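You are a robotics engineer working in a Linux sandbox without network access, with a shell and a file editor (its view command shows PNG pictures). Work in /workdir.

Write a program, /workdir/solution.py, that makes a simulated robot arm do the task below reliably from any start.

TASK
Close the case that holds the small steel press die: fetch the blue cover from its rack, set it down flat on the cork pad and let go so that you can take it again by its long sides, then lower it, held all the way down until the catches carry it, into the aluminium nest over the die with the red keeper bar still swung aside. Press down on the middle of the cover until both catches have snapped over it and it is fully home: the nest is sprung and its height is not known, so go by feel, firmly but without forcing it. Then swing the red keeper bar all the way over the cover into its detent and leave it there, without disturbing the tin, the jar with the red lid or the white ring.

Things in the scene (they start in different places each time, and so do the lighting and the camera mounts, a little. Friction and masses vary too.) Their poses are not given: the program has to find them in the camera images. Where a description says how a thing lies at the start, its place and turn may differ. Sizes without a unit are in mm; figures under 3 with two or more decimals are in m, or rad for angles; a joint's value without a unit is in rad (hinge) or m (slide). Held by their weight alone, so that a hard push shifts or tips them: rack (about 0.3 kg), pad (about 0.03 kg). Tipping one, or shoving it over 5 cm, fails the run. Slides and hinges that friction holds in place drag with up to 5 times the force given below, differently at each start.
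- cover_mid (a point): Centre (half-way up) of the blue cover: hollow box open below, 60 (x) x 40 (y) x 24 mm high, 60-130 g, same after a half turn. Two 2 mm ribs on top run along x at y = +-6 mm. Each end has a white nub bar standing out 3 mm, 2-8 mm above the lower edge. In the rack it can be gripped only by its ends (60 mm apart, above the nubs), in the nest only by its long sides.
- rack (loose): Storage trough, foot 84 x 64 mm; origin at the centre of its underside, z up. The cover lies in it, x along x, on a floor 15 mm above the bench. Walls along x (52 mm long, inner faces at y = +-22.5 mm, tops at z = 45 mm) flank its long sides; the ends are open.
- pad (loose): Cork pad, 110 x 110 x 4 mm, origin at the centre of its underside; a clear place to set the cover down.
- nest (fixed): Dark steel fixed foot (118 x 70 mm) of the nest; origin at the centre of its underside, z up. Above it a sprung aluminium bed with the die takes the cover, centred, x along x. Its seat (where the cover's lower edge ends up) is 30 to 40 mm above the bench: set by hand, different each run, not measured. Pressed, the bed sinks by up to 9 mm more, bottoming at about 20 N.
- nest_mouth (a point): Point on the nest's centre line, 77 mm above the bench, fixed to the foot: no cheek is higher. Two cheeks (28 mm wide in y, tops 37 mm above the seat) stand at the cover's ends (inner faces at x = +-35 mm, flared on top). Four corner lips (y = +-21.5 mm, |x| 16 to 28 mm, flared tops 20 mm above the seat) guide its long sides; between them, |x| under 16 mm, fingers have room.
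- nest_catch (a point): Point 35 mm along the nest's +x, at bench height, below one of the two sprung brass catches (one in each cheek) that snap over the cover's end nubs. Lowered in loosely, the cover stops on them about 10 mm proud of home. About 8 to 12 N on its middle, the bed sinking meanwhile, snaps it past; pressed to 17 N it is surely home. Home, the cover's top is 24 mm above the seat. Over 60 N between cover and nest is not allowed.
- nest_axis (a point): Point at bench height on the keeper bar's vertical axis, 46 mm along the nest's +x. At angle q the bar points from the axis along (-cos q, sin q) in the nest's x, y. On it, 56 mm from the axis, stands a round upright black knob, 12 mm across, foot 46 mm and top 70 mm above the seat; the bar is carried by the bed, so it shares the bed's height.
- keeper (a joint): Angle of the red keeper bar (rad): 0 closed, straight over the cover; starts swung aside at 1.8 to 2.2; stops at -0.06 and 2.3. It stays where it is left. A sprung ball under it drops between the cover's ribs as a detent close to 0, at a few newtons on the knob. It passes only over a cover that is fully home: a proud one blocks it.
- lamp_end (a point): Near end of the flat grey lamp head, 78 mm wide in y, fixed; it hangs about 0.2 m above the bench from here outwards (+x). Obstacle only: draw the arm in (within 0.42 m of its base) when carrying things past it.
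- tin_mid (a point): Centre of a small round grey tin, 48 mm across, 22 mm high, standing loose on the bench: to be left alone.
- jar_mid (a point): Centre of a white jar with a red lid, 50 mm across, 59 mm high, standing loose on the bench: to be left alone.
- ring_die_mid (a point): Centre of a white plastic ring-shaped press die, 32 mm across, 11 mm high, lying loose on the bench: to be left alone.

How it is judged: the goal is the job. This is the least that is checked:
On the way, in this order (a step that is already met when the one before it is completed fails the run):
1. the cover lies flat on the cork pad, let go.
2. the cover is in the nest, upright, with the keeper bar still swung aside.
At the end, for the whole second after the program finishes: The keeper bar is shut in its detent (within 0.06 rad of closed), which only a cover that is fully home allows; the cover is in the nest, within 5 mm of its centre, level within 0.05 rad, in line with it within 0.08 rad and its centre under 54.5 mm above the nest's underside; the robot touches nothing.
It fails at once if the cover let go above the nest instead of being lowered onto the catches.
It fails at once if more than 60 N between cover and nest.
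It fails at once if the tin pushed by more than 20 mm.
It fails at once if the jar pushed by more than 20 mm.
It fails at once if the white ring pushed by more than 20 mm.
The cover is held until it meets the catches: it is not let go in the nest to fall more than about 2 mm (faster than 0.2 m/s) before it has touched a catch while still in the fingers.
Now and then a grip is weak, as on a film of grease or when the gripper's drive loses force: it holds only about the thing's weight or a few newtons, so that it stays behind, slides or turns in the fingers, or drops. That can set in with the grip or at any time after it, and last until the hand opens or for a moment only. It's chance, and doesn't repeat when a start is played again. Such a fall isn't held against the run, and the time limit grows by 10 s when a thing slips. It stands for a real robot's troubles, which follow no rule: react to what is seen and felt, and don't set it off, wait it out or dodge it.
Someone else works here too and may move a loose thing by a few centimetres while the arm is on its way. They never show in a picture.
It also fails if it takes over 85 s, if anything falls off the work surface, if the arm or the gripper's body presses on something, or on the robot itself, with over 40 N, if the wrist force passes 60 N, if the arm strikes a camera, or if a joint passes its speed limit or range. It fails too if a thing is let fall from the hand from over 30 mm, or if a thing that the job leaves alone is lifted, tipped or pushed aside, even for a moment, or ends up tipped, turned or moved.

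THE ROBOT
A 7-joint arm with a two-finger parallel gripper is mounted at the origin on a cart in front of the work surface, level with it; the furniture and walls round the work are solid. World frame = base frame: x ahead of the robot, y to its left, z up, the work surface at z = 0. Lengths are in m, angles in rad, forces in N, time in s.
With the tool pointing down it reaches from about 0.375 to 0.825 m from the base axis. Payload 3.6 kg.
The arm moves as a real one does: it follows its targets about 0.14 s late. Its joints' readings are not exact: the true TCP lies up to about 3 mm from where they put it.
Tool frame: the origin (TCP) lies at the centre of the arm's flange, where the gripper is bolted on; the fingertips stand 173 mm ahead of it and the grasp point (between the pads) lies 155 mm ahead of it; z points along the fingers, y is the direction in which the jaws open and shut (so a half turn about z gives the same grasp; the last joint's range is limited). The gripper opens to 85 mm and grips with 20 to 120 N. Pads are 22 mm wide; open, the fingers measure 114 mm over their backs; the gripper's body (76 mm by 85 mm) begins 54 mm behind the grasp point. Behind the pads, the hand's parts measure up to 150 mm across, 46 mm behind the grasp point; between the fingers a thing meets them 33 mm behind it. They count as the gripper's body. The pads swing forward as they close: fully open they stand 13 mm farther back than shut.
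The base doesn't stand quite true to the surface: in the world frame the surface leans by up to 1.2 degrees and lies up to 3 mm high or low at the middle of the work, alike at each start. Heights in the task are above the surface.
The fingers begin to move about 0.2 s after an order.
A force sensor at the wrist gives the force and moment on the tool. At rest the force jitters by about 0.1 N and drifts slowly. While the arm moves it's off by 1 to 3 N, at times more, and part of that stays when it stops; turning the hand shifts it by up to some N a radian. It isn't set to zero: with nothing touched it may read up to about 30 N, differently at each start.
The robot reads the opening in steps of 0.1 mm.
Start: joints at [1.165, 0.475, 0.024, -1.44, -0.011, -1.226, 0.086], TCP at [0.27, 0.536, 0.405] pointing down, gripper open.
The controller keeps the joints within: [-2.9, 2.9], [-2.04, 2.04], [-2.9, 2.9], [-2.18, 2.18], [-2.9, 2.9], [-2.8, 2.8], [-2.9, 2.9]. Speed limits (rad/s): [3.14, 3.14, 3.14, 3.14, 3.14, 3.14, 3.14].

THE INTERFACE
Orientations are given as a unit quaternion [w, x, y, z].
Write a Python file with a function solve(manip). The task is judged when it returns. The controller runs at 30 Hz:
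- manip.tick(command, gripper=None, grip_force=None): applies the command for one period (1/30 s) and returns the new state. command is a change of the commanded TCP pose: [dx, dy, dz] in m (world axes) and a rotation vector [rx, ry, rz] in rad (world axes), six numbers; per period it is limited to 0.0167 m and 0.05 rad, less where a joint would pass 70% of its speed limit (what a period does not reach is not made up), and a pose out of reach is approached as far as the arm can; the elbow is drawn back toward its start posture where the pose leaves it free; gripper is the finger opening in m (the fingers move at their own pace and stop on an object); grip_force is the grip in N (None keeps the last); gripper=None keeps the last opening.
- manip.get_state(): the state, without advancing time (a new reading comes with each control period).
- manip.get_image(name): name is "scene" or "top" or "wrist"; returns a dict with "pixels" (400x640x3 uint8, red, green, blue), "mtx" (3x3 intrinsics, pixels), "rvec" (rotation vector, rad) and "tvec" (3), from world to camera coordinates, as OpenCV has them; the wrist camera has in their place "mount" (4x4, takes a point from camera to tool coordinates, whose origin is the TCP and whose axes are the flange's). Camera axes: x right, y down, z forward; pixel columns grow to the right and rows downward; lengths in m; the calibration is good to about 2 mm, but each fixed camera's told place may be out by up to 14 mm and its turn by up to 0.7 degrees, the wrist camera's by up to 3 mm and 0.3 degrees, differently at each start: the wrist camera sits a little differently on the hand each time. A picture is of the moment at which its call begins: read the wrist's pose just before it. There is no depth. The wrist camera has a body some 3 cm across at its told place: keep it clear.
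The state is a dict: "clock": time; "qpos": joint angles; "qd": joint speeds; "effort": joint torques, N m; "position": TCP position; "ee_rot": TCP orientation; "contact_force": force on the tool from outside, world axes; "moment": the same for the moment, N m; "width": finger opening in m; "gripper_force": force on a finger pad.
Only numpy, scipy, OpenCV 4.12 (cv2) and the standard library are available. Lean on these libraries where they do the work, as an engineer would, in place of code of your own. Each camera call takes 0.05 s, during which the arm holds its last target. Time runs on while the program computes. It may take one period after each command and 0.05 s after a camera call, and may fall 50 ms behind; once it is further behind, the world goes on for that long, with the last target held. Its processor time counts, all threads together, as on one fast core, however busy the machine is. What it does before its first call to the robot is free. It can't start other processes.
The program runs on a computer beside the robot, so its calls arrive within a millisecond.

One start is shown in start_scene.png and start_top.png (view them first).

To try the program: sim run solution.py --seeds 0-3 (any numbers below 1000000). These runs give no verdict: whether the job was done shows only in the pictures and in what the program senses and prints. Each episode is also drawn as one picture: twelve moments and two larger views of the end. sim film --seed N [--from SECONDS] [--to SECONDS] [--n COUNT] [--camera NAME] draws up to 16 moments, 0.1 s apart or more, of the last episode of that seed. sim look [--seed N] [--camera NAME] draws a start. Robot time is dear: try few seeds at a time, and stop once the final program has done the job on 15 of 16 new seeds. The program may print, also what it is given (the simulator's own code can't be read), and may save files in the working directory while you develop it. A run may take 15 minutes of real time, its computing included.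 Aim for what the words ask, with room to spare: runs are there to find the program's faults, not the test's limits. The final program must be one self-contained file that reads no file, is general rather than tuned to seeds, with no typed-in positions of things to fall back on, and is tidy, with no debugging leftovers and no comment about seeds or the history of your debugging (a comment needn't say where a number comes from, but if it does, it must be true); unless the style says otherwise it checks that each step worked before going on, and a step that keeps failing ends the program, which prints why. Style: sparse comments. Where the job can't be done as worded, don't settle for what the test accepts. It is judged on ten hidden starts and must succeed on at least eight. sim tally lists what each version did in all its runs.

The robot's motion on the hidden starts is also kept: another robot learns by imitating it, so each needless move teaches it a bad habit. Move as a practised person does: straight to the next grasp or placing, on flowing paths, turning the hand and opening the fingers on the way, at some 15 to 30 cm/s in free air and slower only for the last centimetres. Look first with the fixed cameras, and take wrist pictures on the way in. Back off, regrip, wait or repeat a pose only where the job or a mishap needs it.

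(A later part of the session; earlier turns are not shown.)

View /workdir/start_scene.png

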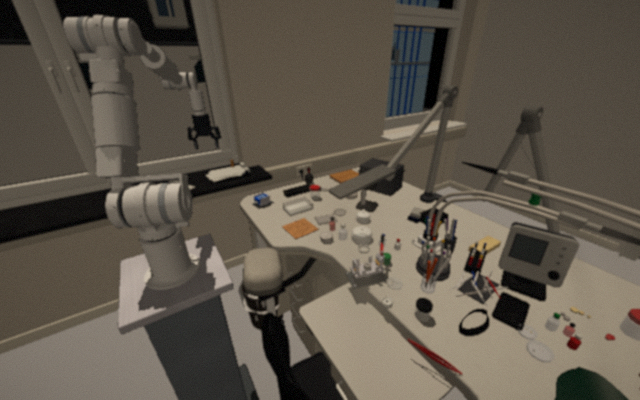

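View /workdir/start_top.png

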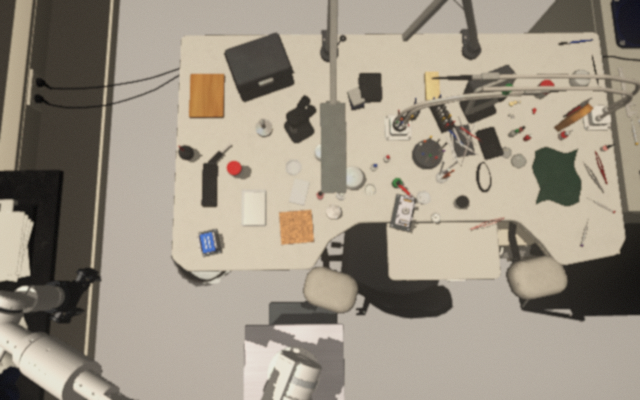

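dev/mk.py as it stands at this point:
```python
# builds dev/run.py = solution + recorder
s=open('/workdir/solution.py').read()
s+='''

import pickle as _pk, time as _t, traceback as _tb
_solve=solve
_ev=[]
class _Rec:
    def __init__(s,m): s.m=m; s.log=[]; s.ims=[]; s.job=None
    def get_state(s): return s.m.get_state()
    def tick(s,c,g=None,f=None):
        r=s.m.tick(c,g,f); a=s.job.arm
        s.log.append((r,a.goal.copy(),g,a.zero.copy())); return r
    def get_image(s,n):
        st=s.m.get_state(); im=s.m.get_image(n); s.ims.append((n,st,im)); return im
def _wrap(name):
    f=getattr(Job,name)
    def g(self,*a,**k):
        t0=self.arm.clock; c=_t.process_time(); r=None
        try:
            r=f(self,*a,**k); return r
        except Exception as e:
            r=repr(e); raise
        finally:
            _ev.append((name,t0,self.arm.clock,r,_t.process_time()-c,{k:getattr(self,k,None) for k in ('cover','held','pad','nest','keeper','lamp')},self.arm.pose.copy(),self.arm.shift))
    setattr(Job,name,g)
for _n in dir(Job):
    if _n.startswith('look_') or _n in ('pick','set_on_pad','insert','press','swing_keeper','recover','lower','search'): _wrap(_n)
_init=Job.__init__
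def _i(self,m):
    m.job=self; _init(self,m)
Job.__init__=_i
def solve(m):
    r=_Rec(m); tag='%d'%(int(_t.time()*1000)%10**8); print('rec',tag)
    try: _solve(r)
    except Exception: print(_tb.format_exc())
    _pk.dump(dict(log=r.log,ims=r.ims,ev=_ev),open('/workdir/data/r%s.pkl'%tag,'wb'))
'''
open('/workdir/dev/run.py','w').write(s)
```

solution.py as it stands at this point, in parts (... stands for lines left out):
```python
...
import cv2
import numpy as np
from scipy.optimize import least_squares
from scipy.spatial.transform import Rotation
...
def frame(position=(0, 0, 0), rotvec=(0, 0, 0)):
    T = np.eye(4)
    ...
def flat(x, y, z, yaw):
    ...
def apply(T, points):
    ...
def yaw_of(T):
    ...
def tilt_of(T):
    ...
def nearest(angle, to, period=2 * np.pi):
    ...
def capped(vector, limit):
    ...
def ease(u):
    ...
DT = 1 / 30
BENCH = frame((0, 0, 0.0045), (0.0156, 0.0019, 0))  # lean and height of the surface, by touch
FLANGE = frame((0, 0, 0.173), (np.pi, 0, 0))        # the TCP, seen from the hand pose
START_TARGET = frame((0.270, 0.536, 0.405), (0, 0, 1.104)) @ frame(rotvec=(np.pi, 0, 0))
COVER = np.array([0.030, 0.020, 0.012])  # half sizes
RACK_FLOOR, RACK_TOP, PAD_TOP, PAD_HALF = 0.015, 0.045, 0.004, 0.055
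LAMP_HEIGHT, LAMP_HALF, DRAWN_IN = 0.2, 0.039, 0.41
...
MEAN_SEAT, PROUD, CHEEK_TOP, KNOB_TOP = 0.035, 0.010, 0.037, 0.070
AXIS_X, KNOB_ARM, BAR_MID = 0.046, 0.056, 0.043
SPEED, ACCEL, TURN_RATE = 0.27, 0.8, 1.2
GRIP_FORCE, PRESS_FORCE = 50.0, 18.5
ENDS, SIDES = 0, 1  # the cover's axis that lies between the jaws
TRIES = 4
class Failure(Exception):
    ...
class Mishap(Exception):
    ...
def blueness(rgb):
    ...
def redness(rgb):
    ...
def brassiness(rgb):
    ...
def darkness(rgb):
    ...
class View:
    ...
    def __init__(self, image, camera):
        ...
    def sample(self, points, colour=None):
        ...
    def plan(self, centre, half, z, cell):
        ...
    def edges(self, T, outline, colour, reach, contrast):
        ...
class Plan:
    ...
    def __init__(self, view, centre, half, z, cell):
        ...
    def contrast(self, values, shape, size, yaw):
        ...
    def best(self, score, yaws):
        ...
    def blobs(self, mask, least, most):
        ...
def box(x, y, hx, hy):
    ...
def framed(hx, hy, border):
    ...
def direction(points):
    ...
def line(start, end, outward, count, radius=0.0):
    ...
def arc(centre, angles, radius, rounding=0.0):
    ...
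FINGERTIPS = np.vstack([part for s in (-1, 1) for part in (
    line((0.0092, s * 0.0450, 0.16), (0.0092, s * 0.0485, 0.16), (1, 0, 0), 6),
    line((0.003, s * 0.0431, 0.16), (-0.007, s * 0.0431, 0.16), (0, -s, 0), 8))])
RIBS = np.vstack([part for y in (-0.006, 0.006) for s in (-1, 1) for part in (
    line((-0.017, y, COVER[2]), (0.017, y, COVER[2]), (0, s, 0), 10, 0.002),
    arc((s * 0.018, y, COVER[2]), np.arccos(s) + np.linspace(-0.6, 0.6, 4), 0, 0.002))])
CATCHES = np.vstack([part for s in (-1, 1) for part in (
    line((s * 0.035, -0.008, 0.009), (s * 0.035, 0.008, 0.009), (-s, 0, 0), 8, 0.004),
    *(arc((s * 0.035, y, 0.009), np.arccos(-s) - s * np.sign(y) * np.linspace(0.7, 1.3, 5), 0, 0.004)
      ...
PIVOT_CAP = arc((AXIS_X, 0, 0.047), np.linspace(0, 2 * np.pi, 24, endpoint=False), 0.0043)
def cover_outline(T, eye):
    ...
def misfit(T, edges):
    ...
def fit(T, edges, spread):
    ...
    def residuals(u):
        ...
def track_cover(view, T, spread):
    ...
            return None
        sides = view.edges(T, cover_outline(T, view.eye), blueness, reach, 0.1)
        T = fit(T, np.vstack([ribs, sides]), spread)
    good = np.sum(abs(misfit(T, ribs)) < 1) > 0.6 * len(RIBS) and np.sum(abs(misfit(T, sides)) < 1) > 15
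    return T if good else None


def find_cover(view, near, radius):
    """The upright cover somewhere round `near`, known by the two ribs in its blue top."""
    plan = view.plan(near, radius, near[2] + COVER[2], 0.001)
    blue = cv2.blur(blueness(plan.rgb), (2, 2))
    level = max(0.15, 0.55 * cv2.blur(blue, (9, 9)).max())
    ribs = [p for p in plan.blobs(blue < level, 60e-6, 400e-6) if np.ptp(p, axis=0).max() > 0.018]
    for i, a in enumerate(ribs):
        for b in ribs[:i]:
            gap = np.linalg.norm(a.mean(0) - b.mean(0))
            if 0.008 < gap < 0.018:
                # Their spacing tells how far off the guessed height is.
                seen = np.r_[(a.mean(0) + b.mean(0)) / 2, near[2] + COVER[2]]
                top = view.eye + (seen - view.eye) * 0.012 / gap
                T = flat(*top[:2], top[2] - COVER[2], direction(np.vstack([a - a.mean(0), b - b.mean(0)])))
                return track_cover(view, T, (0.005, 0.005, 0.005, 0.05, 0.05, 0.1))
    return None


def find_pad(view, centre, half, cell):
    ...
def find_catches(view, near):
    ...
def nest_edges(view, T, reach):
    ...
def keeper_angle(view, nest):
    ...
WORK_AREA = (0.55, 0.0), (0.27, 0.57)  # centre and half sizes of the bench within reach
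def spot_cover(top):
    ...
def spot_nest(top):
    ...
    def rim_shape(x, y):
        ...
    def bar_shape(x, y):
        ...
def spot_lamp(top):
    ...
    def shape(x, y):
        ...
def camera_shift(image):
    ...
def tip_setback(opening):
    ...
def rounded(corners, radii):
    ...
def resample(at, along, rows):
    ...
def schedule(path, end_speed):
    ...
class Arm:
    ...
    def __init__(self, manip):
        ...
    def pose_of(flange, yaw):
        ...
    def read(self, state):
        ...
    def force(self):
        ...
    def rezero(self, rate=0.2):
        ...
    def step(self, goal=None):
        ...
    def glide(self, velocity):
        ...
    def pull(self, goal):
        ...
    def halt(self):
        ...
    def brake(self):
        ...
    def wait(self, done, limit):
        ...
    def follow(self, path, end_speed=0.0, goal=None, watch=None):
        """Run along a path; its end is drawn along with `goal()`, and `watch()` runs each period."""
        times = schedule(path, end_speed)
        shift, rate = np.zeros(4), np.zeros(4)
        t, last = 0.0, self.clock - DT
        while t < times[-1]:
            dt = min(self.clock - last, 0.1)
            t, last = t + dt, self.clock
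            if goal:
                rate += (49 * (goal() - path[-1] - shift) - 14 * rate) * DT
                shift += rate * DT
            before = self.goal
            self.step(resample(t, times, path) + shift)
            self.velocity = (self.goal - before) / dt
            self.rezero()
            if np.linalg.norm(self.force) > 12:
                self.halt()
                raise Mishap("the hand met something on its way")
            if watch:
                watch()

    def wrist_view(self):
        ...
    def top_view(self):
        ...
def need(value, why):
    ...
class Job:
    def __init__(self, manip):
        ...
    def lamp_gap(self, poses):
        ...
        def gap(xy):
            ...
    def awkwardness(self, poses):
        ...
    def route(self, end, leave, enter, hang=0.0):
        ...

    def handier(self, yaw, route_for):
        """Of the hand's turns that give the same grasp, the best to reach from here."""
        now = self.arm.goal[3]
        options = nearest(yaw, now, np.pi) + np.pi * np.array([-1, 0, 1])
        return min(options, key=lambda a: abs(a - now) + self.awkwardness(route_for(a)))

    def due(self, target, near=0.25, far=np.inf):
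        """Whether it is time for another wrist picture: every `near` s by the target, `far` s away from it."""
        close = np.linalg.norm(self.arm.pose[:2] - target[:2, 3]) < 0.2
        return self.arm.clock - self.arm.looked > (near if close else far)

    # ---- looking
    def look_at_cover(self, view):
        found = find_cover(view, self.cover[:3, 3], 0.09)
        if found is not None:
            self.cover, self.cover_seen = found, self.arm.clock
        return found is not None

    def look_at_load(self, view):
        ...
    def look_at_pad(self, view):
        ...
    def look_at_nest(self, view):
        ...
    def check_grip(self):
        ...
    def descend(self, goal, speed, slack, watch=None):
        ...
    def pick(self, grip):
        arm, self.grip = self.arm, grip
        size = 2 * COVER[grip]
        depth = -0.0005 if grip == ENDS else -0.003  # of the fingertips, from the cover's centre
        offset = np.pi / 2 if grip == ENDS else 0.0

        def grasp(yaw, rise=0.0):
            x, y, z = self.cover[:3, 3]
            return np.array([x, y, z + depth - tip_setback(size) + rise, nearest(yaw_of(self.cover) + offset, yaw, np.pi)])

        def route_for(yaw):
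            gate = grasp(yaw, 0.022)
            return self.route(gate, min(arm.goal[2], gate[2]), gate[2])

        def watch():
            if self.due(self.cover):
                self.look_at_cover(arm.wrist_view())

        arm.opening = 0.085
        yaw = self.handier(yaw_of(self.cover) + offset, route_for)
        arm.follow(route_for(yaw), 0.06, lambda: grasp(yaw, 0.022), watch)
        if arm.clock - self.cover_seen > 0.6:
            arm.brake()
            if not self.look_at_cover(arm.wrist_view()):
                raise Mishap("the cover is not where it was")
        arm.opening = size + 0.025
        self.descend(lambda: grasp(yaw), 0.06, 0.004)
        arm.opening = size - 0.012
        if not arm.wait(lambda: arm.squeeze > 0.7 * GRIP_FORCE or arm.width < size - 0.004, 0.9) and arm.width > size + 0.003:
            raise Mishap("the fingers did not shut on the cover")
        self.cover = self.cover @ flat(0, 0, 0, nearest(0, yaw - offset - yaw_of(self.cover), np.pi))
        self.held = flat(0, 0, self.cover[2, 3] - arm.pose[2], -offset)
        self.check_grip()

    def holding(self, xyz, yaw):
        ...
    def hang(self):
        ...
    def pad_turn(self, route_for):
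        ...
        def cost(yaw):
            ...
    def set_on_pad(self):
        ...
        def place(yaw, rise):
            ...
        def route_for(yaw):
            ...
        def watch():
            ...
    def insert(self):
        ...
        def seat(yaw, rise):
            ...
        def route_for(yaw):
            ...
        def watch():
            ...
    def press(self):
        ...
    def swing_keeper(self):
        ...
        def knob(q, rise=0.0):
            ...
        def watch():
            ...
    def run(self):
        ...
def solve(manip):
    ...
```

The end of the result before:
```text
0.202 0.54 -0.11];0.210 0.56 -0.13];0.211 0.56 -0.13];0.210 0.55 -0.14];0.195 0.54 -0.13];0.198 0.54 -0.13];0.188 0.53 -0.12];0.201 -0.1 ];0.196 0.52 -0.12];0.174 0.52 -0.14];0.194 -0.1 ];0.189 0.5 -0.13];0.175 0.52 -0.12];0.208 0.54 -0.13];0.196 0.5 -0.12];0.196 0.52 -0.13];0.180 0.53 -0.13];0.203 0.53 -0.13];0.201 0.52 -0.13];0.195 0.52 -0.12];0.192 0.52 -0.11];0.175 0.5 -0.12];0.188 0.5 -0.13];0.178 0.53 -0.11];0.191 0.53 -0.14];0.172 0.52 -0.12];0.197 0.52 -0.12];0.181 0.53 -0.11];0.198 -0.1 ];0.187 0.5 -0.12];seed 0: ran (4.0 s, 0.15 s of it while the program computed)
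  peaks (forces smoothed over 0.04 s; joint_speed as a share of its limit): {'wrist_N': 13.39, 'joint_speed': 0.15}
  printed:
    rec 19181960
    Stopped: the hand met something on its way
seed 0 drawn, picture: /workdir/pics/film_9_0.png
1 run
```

```bash
cd /workdir; python3 dev/show.py 19181960
```

View /workdir/pics/p.png

View /workdir/pics/w.png

```text
shift [ 1.7 -2.   0.1] lamp [ 556. -132.]
 0.93  0.93 look_at_cover  False 9ms cover [432. 318.  27. 144.   0.] hand [322.9 468.2 169.   60.7] 
 1.25  1.25 look_at_cover  False 5ms cover [432. 318.  27. 144.   0.] hand [367.4 408.5 130.   56.9] 
 1.57  1.57 look_at_cover  True 22ms cover [422.  314.4  24.7 -30.3   1. ] hand [410.  349.1  85.4  54.3] 
 0.25  2.63 pick           None 229ms cover [422.  314.4  24.7 -30.3   1. ] hand [422.1 314.5  18.6  59.6] 
 2.63  2.70 set_on_pad     Mishap('the hand met something on its way') 11ms cover [422.  314.4  24.7 -30.3   1. ] hand [422.5 314.6  18.7  59.6]
```

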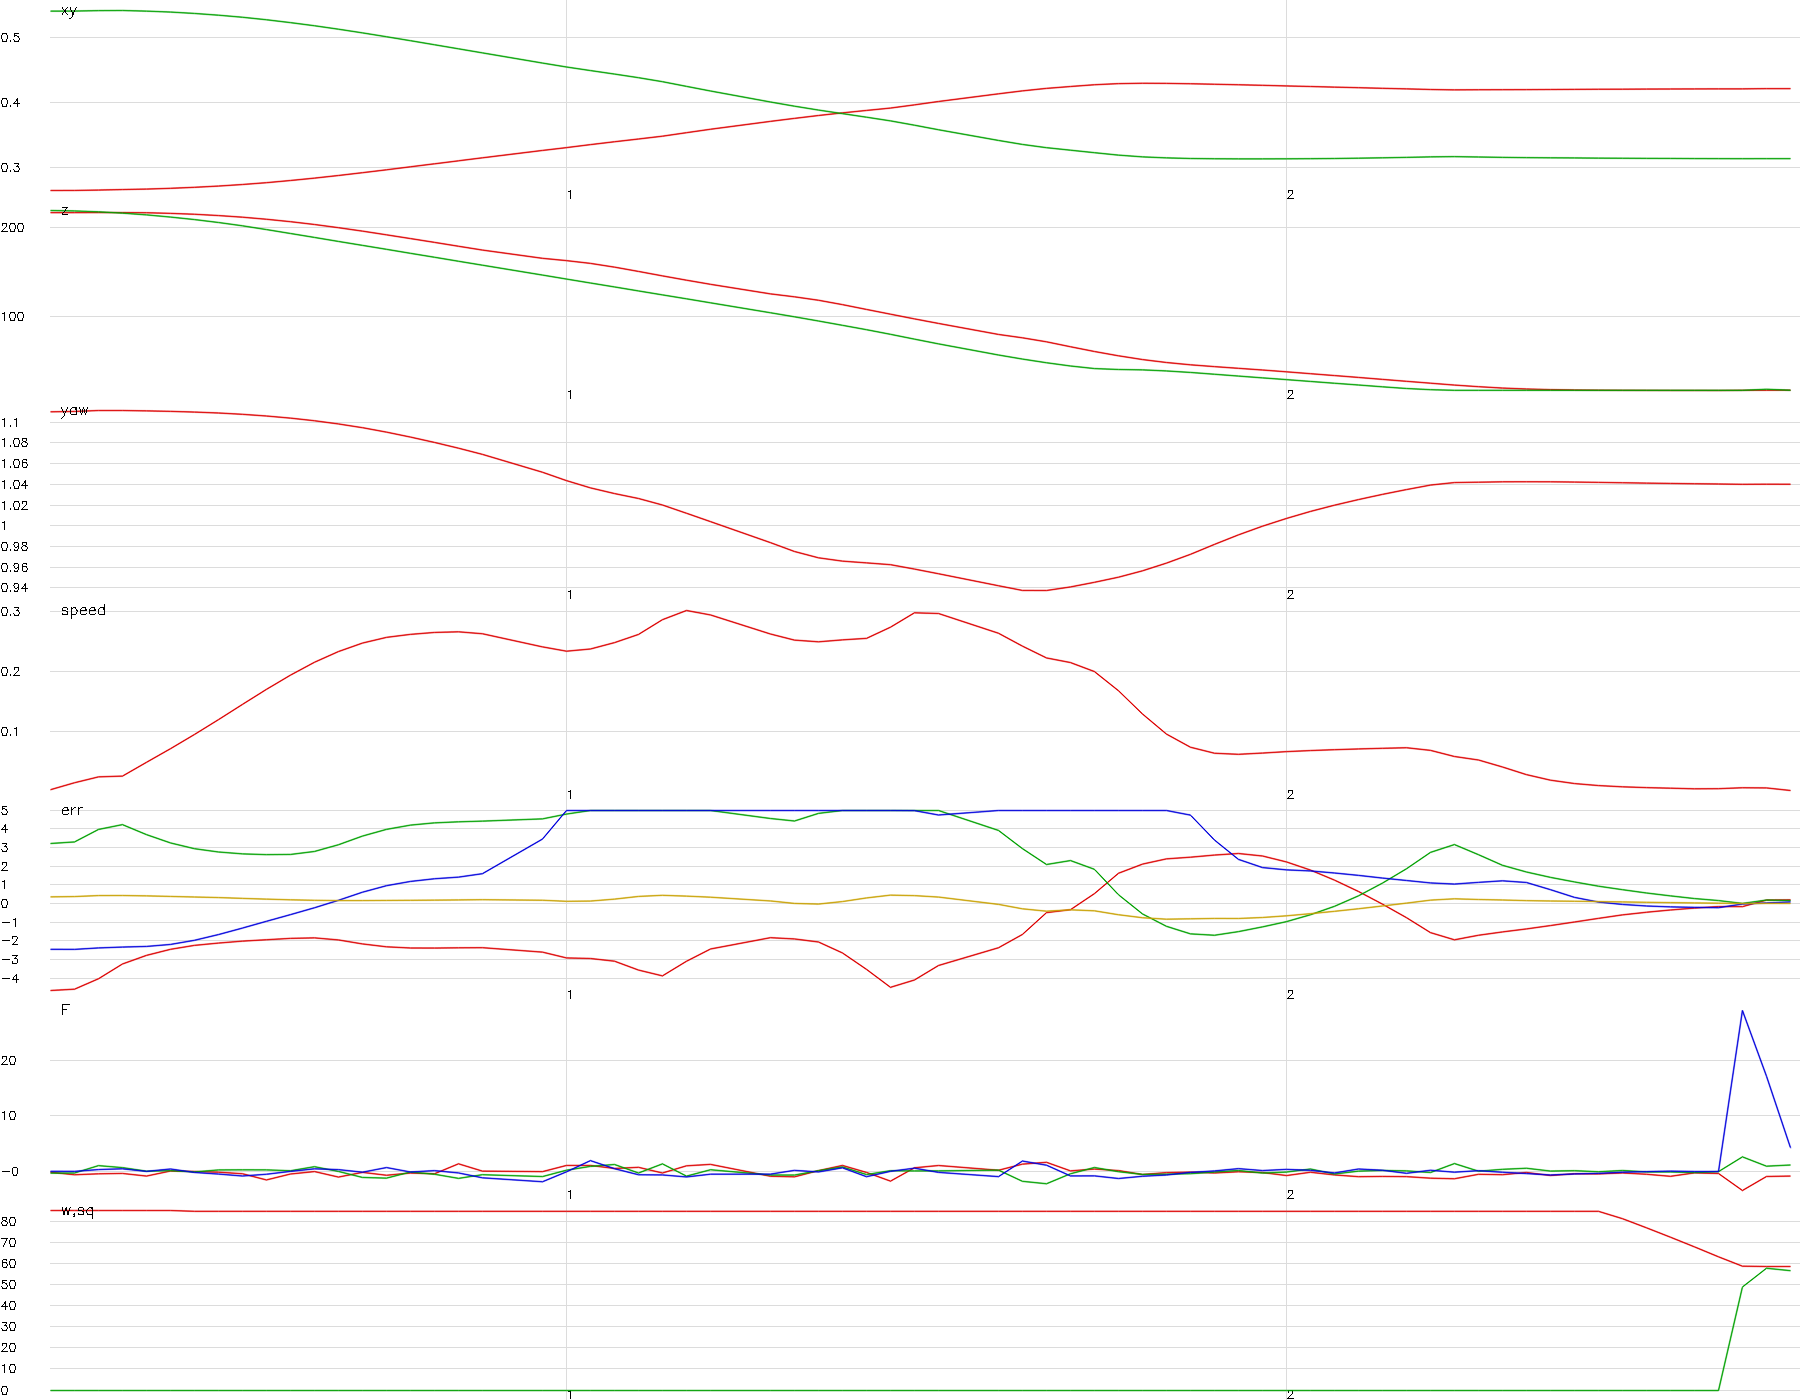

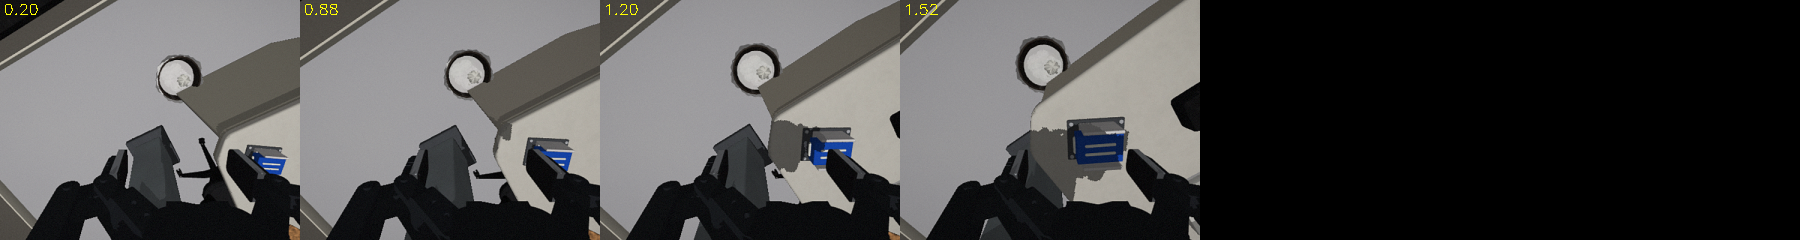

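```bash
cd /workdir; python3 - <<'E'
s=open('solution.py').read()
s=s.replace('''def find_cover(view, near, radius):
    """The upright cover somewhere round `near`, known by the two ribs in its blue top."""''','''def find_cover(view, near, radius, resting=False):
    """The upright cover somewhere round `near`, known by the two ribs in its blue top.

    A `resting` cover lies level at the height of `near`.
    """''')
s=s.replace('''                # Their spacing tells how far off the guessed height is.
                seen = np.r_[(a.mean(0) + b.mean(0)) / 2, near[2] + COVER[2]]
                top = view.eye + (seen - view.eye) * 0.012 / gap
                T = flat(*top[:2], top[2] - COVER[2], direction(np.vstack([a - a.mean(0), b - b.mean(0)])))
                return track_cover(view, T, (0.005, 0.005, 0.005, 0.05, 0.05, 0.1))''','''                top = np.r_[(a.mean(0) + b.mean(0)) / 2, near[2] + COVER[2]]
                spread = (0.005, 0.005, 1e-5, 1e-4, 1e-4, 0.1)
                if not resting:
                    top = view.eye + (top - view.eye) * 0.012 / gap  # the ribs' spacing gives the range
                    spread = (0.005, 0.005, 0.005, 0.1, 0.1, 0.1)
                T = flat(*top[:2], top[2] - COVER[2], direction(np.vstack([a - a.mean(0), b - b.mean(0)])))
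                return track_cover(view, T, spread)''')
s=s.replace("find_cover(view, self.cover[:3, 3], 0.09)","find_cover(view, self.cover[:3, 3], 0.09, resting=True)")
s=s.replace('''            if np.linalg.norm(self.force) > 12:''','''            if self.force @ self.velocity[:3] < -15 * np.linalg.norm(self.velocity[:3]):''')
s=s.replace('''            return self.route(gate, min(arm.goal[2], gate[2]), gate[2])''','''            far = np.linalg.norm(gate[:2] - arm.goal[:2]) > 0.1
            return self.route(gate, min(arm.goal[2], gate[2]), gate[2] + 0.035 * far)''')
s=s.replace('''            if self.due(self.cover):''','''            if self.due(self.cover, 0.18):''')
s=s.replace('''    def due(self, target, near=0.25, far=np.inf):''','''    def due(self, target, near, far=np.inf):''')
s=s.replace("target[:2, 3]) < 0.2\n        return self.arm.clock","target[:2, 3]) < 0.17\n        return self.arm.clock")
s=s.replace('''        arm.opening = size - 0.012
        if not arm.wait(lambda: arm.squeeze > 0.7 * GRIP_FORCE or''','''        arm.opening, arm.grip_force = size - 0.012, 25.0
        if not arm.wait(lambda: arm.squeeze > 15 or''')
s=s.replace('''        self.cover = self.cover @ flat(0, 0, 0, nearest(0, yaw - offset - yaw_of(self.cover), np.pi))
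''','''        arm.grip_force = GRIP_FORCE
''')
open('solution.py','w').write(s)
E
python3 dev/mk.py; sim run dev/run.py --seeds 0 | tee out.txt;  python3 dev/show.py $(grep -o 'rec [0-9]*' out.txt | cut -c5-)
```

View /workdir/pics/p.png

View /workdir/pics/w.png

```text
seed 0: ran (20.85 s, 0.13 s of it while the program computed)
  peaks (forces smoothed over 0.04 s; joint_speed as a share of its limit): {'wrist_N': 19.29, 'joint_speed': 0.4}
  printed:
    rec 19234257
    rest 0.008068806910618342 [-0.5603109   0.90883697  4.33651524] [0. 0. 0. 0.]
    press 0.07032872057700407 0.06946027523821247 0.050837502191317274 [ 0.808414    1.15670405 18.67941312]
    keeper 2.0686088934402043 0.007458463946875327
seed 0 drawn, picture: /workdir/pics/film_10_0.png
1 run
shift [ 1.7 -2.   0.2] lamp [ 556. -132.]
 1.02  1.02 look_at_cover  False 7ms cover [432. 318.  27. 144.   0.] hand [339.8 445.2 165.2  59.8] 
 1.27  1.27 look_at_cover  False 6ms cover [432. 318.  27. 144.   0.] hand [375.2 397.2 139.8  57. ] 
 1.52  1.52 look_at_cover  True 18ms cover [422.  315.7  27.  -30.2   0. ] hand [410.  348.7 109.7  54.8] 
 1.77  1.77 look_at_cover  True 20ms cover [421.6 315.3  27.  -30.5   0. ] hand [431.5 316.   80.1  55.1] 
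 0.23  2.70 pick           None 251ms cover [421.6 315.3  27.  -30.5   0. ] hand [421.9 315.2  20.9  59.4] 
 3.18  3.18 look_at_load   True 18ms held [ -0.7   0.1   4.8 -89.7   1.1] hand [421.1 313.4  55.4  59.5] 
 3.90  3.90 look_at_load   True 14ms held [ -0.7   0.1   4.8 -89.8   1. ] hand [427.8 147.4  74.3  63.9] 
 3.90  3.90 look_at_pad    None 11ms pad [428.  -2.   4.  30.   0.] hand [427.8 147.4  74.3  63.9] 
 4.32  4.32 look_at_load   True 14ms held [ -0.7   0.1   4.8 -89.9   0.9] hand [430.8  34.9  70.2  66. ] 
 4.32  4.32 look_at_pad    None 11ms pad [428.  -2.   4.  30.   0.] hand [430.8  34.9  70.2  66. ] 
 2.70  5.68 set_on_pad     None 300ms cover [428.1  -1.3  16.  -23.8   0. ] hand [428.6  -0.8   9.8  66.1] 
 5.77  5.77 look_at_cover  True 23ms cover [428.2  -0.9  16.  -23.7   0. ] hand [428.5  -1.2   9.8  66.1] 
 6.02  6.02 look_at_cover  True 18ms cover [428.3  -0.8  16.  -23.8   0. ] hand [424.7  -2.3  15.3  57.1] 
 6.27  6.27 look_at_cover  True 21ms cover [428.5  -0.9  16.  -23.8   0. ] hand [425.7  -1.6  24.6  42. ] 
 6.52  6.52 look_at_cover  True 18ms cover [428.8  -1.   16.  -23.8   0. ] hand [426.6  -1.4  32.   25.9] 
 6.77  6.77 look_at_cover  True 20ms cover [428.9  -1.1  16.  -23.8   0. ] hand [426.7  -1.5  38.2   9.7] 
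 7.02  7.02 look_at_cover  True 19ms cover [428.9  -1.1  16.  -23.7   0. ] hand [427.   -1.7  44.9  -6.5] 
 5.68  7.98 pick           None 317ms cover [428.9  -1.1  16.  -23.7   0. ] hand [429.   -1.2  10.7 -23.7] 
 8.43  8.43 look_at_load   True 14ms held [-0.1  0.1  4.8  0.2  0.8] hand [425.5  -4.1  50.7 -24. ] 
 9.18  9.18 look_at_load   True 14ms held [-0.5  0.   4.4  0.   0.5] hand [ 388.7 -124.5  130.1  -23.9] 
 9.73  9.73 look_at_load   True 15ms held [0.1 0.2 5.1 0.1 0.7] hand [ 424.  -260.   131.6  -24.3] 
 9.73  9.73 look_at_nest   None 4ms nest [ 516. -378.   35.  -24.    0.] hand [ 424.  -260.   131.6  -24.3] None
10.02 10.02 look_at_load   True 14ms held [-0.2  0.2  4.7  0.2  0.9] hand [ 471.9 -319.3  130.6  -24. ] 
10.02 10.02 look_at_nest   None 31ms nest [ 509.8 -375.    34.1  -28.1    0. ] hand [ 471.9 -319.3  130.6  -24. ] 2.0686088934402043
10.30 10.30 look_at_load   True 18ms held [-0.3  0.2  4.4 -0.   1. ] hand [ 504.7 -369.9  109.9  -25.7] 
10.30 10.30 look_at_nest   None 11ms nest [ 509.6 -375.    34.3  -28.3    0. ] hand [ 504.7 -369.9  109.9  -25.7] 2.0686088934402043
 7.98 12.30 insert         None 454ms cover [ 502.  -363.7  120.6  -25.2    1. ] hand [ 509.7 -375.5   49.2  -28.3] 
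12.30 14.47 press          None 143ms cover [ 502.  -363.7  120.6  -25.2    1. ] hand [ 511.1 -376.2   50.8  -28.2] 
14.47 19.55 swing_keeper   None 339ms cover [ 502.  -363.7  120.6  -25.2    1. ] hand [ 501.3 -370.8  136.5  -28.3]
```

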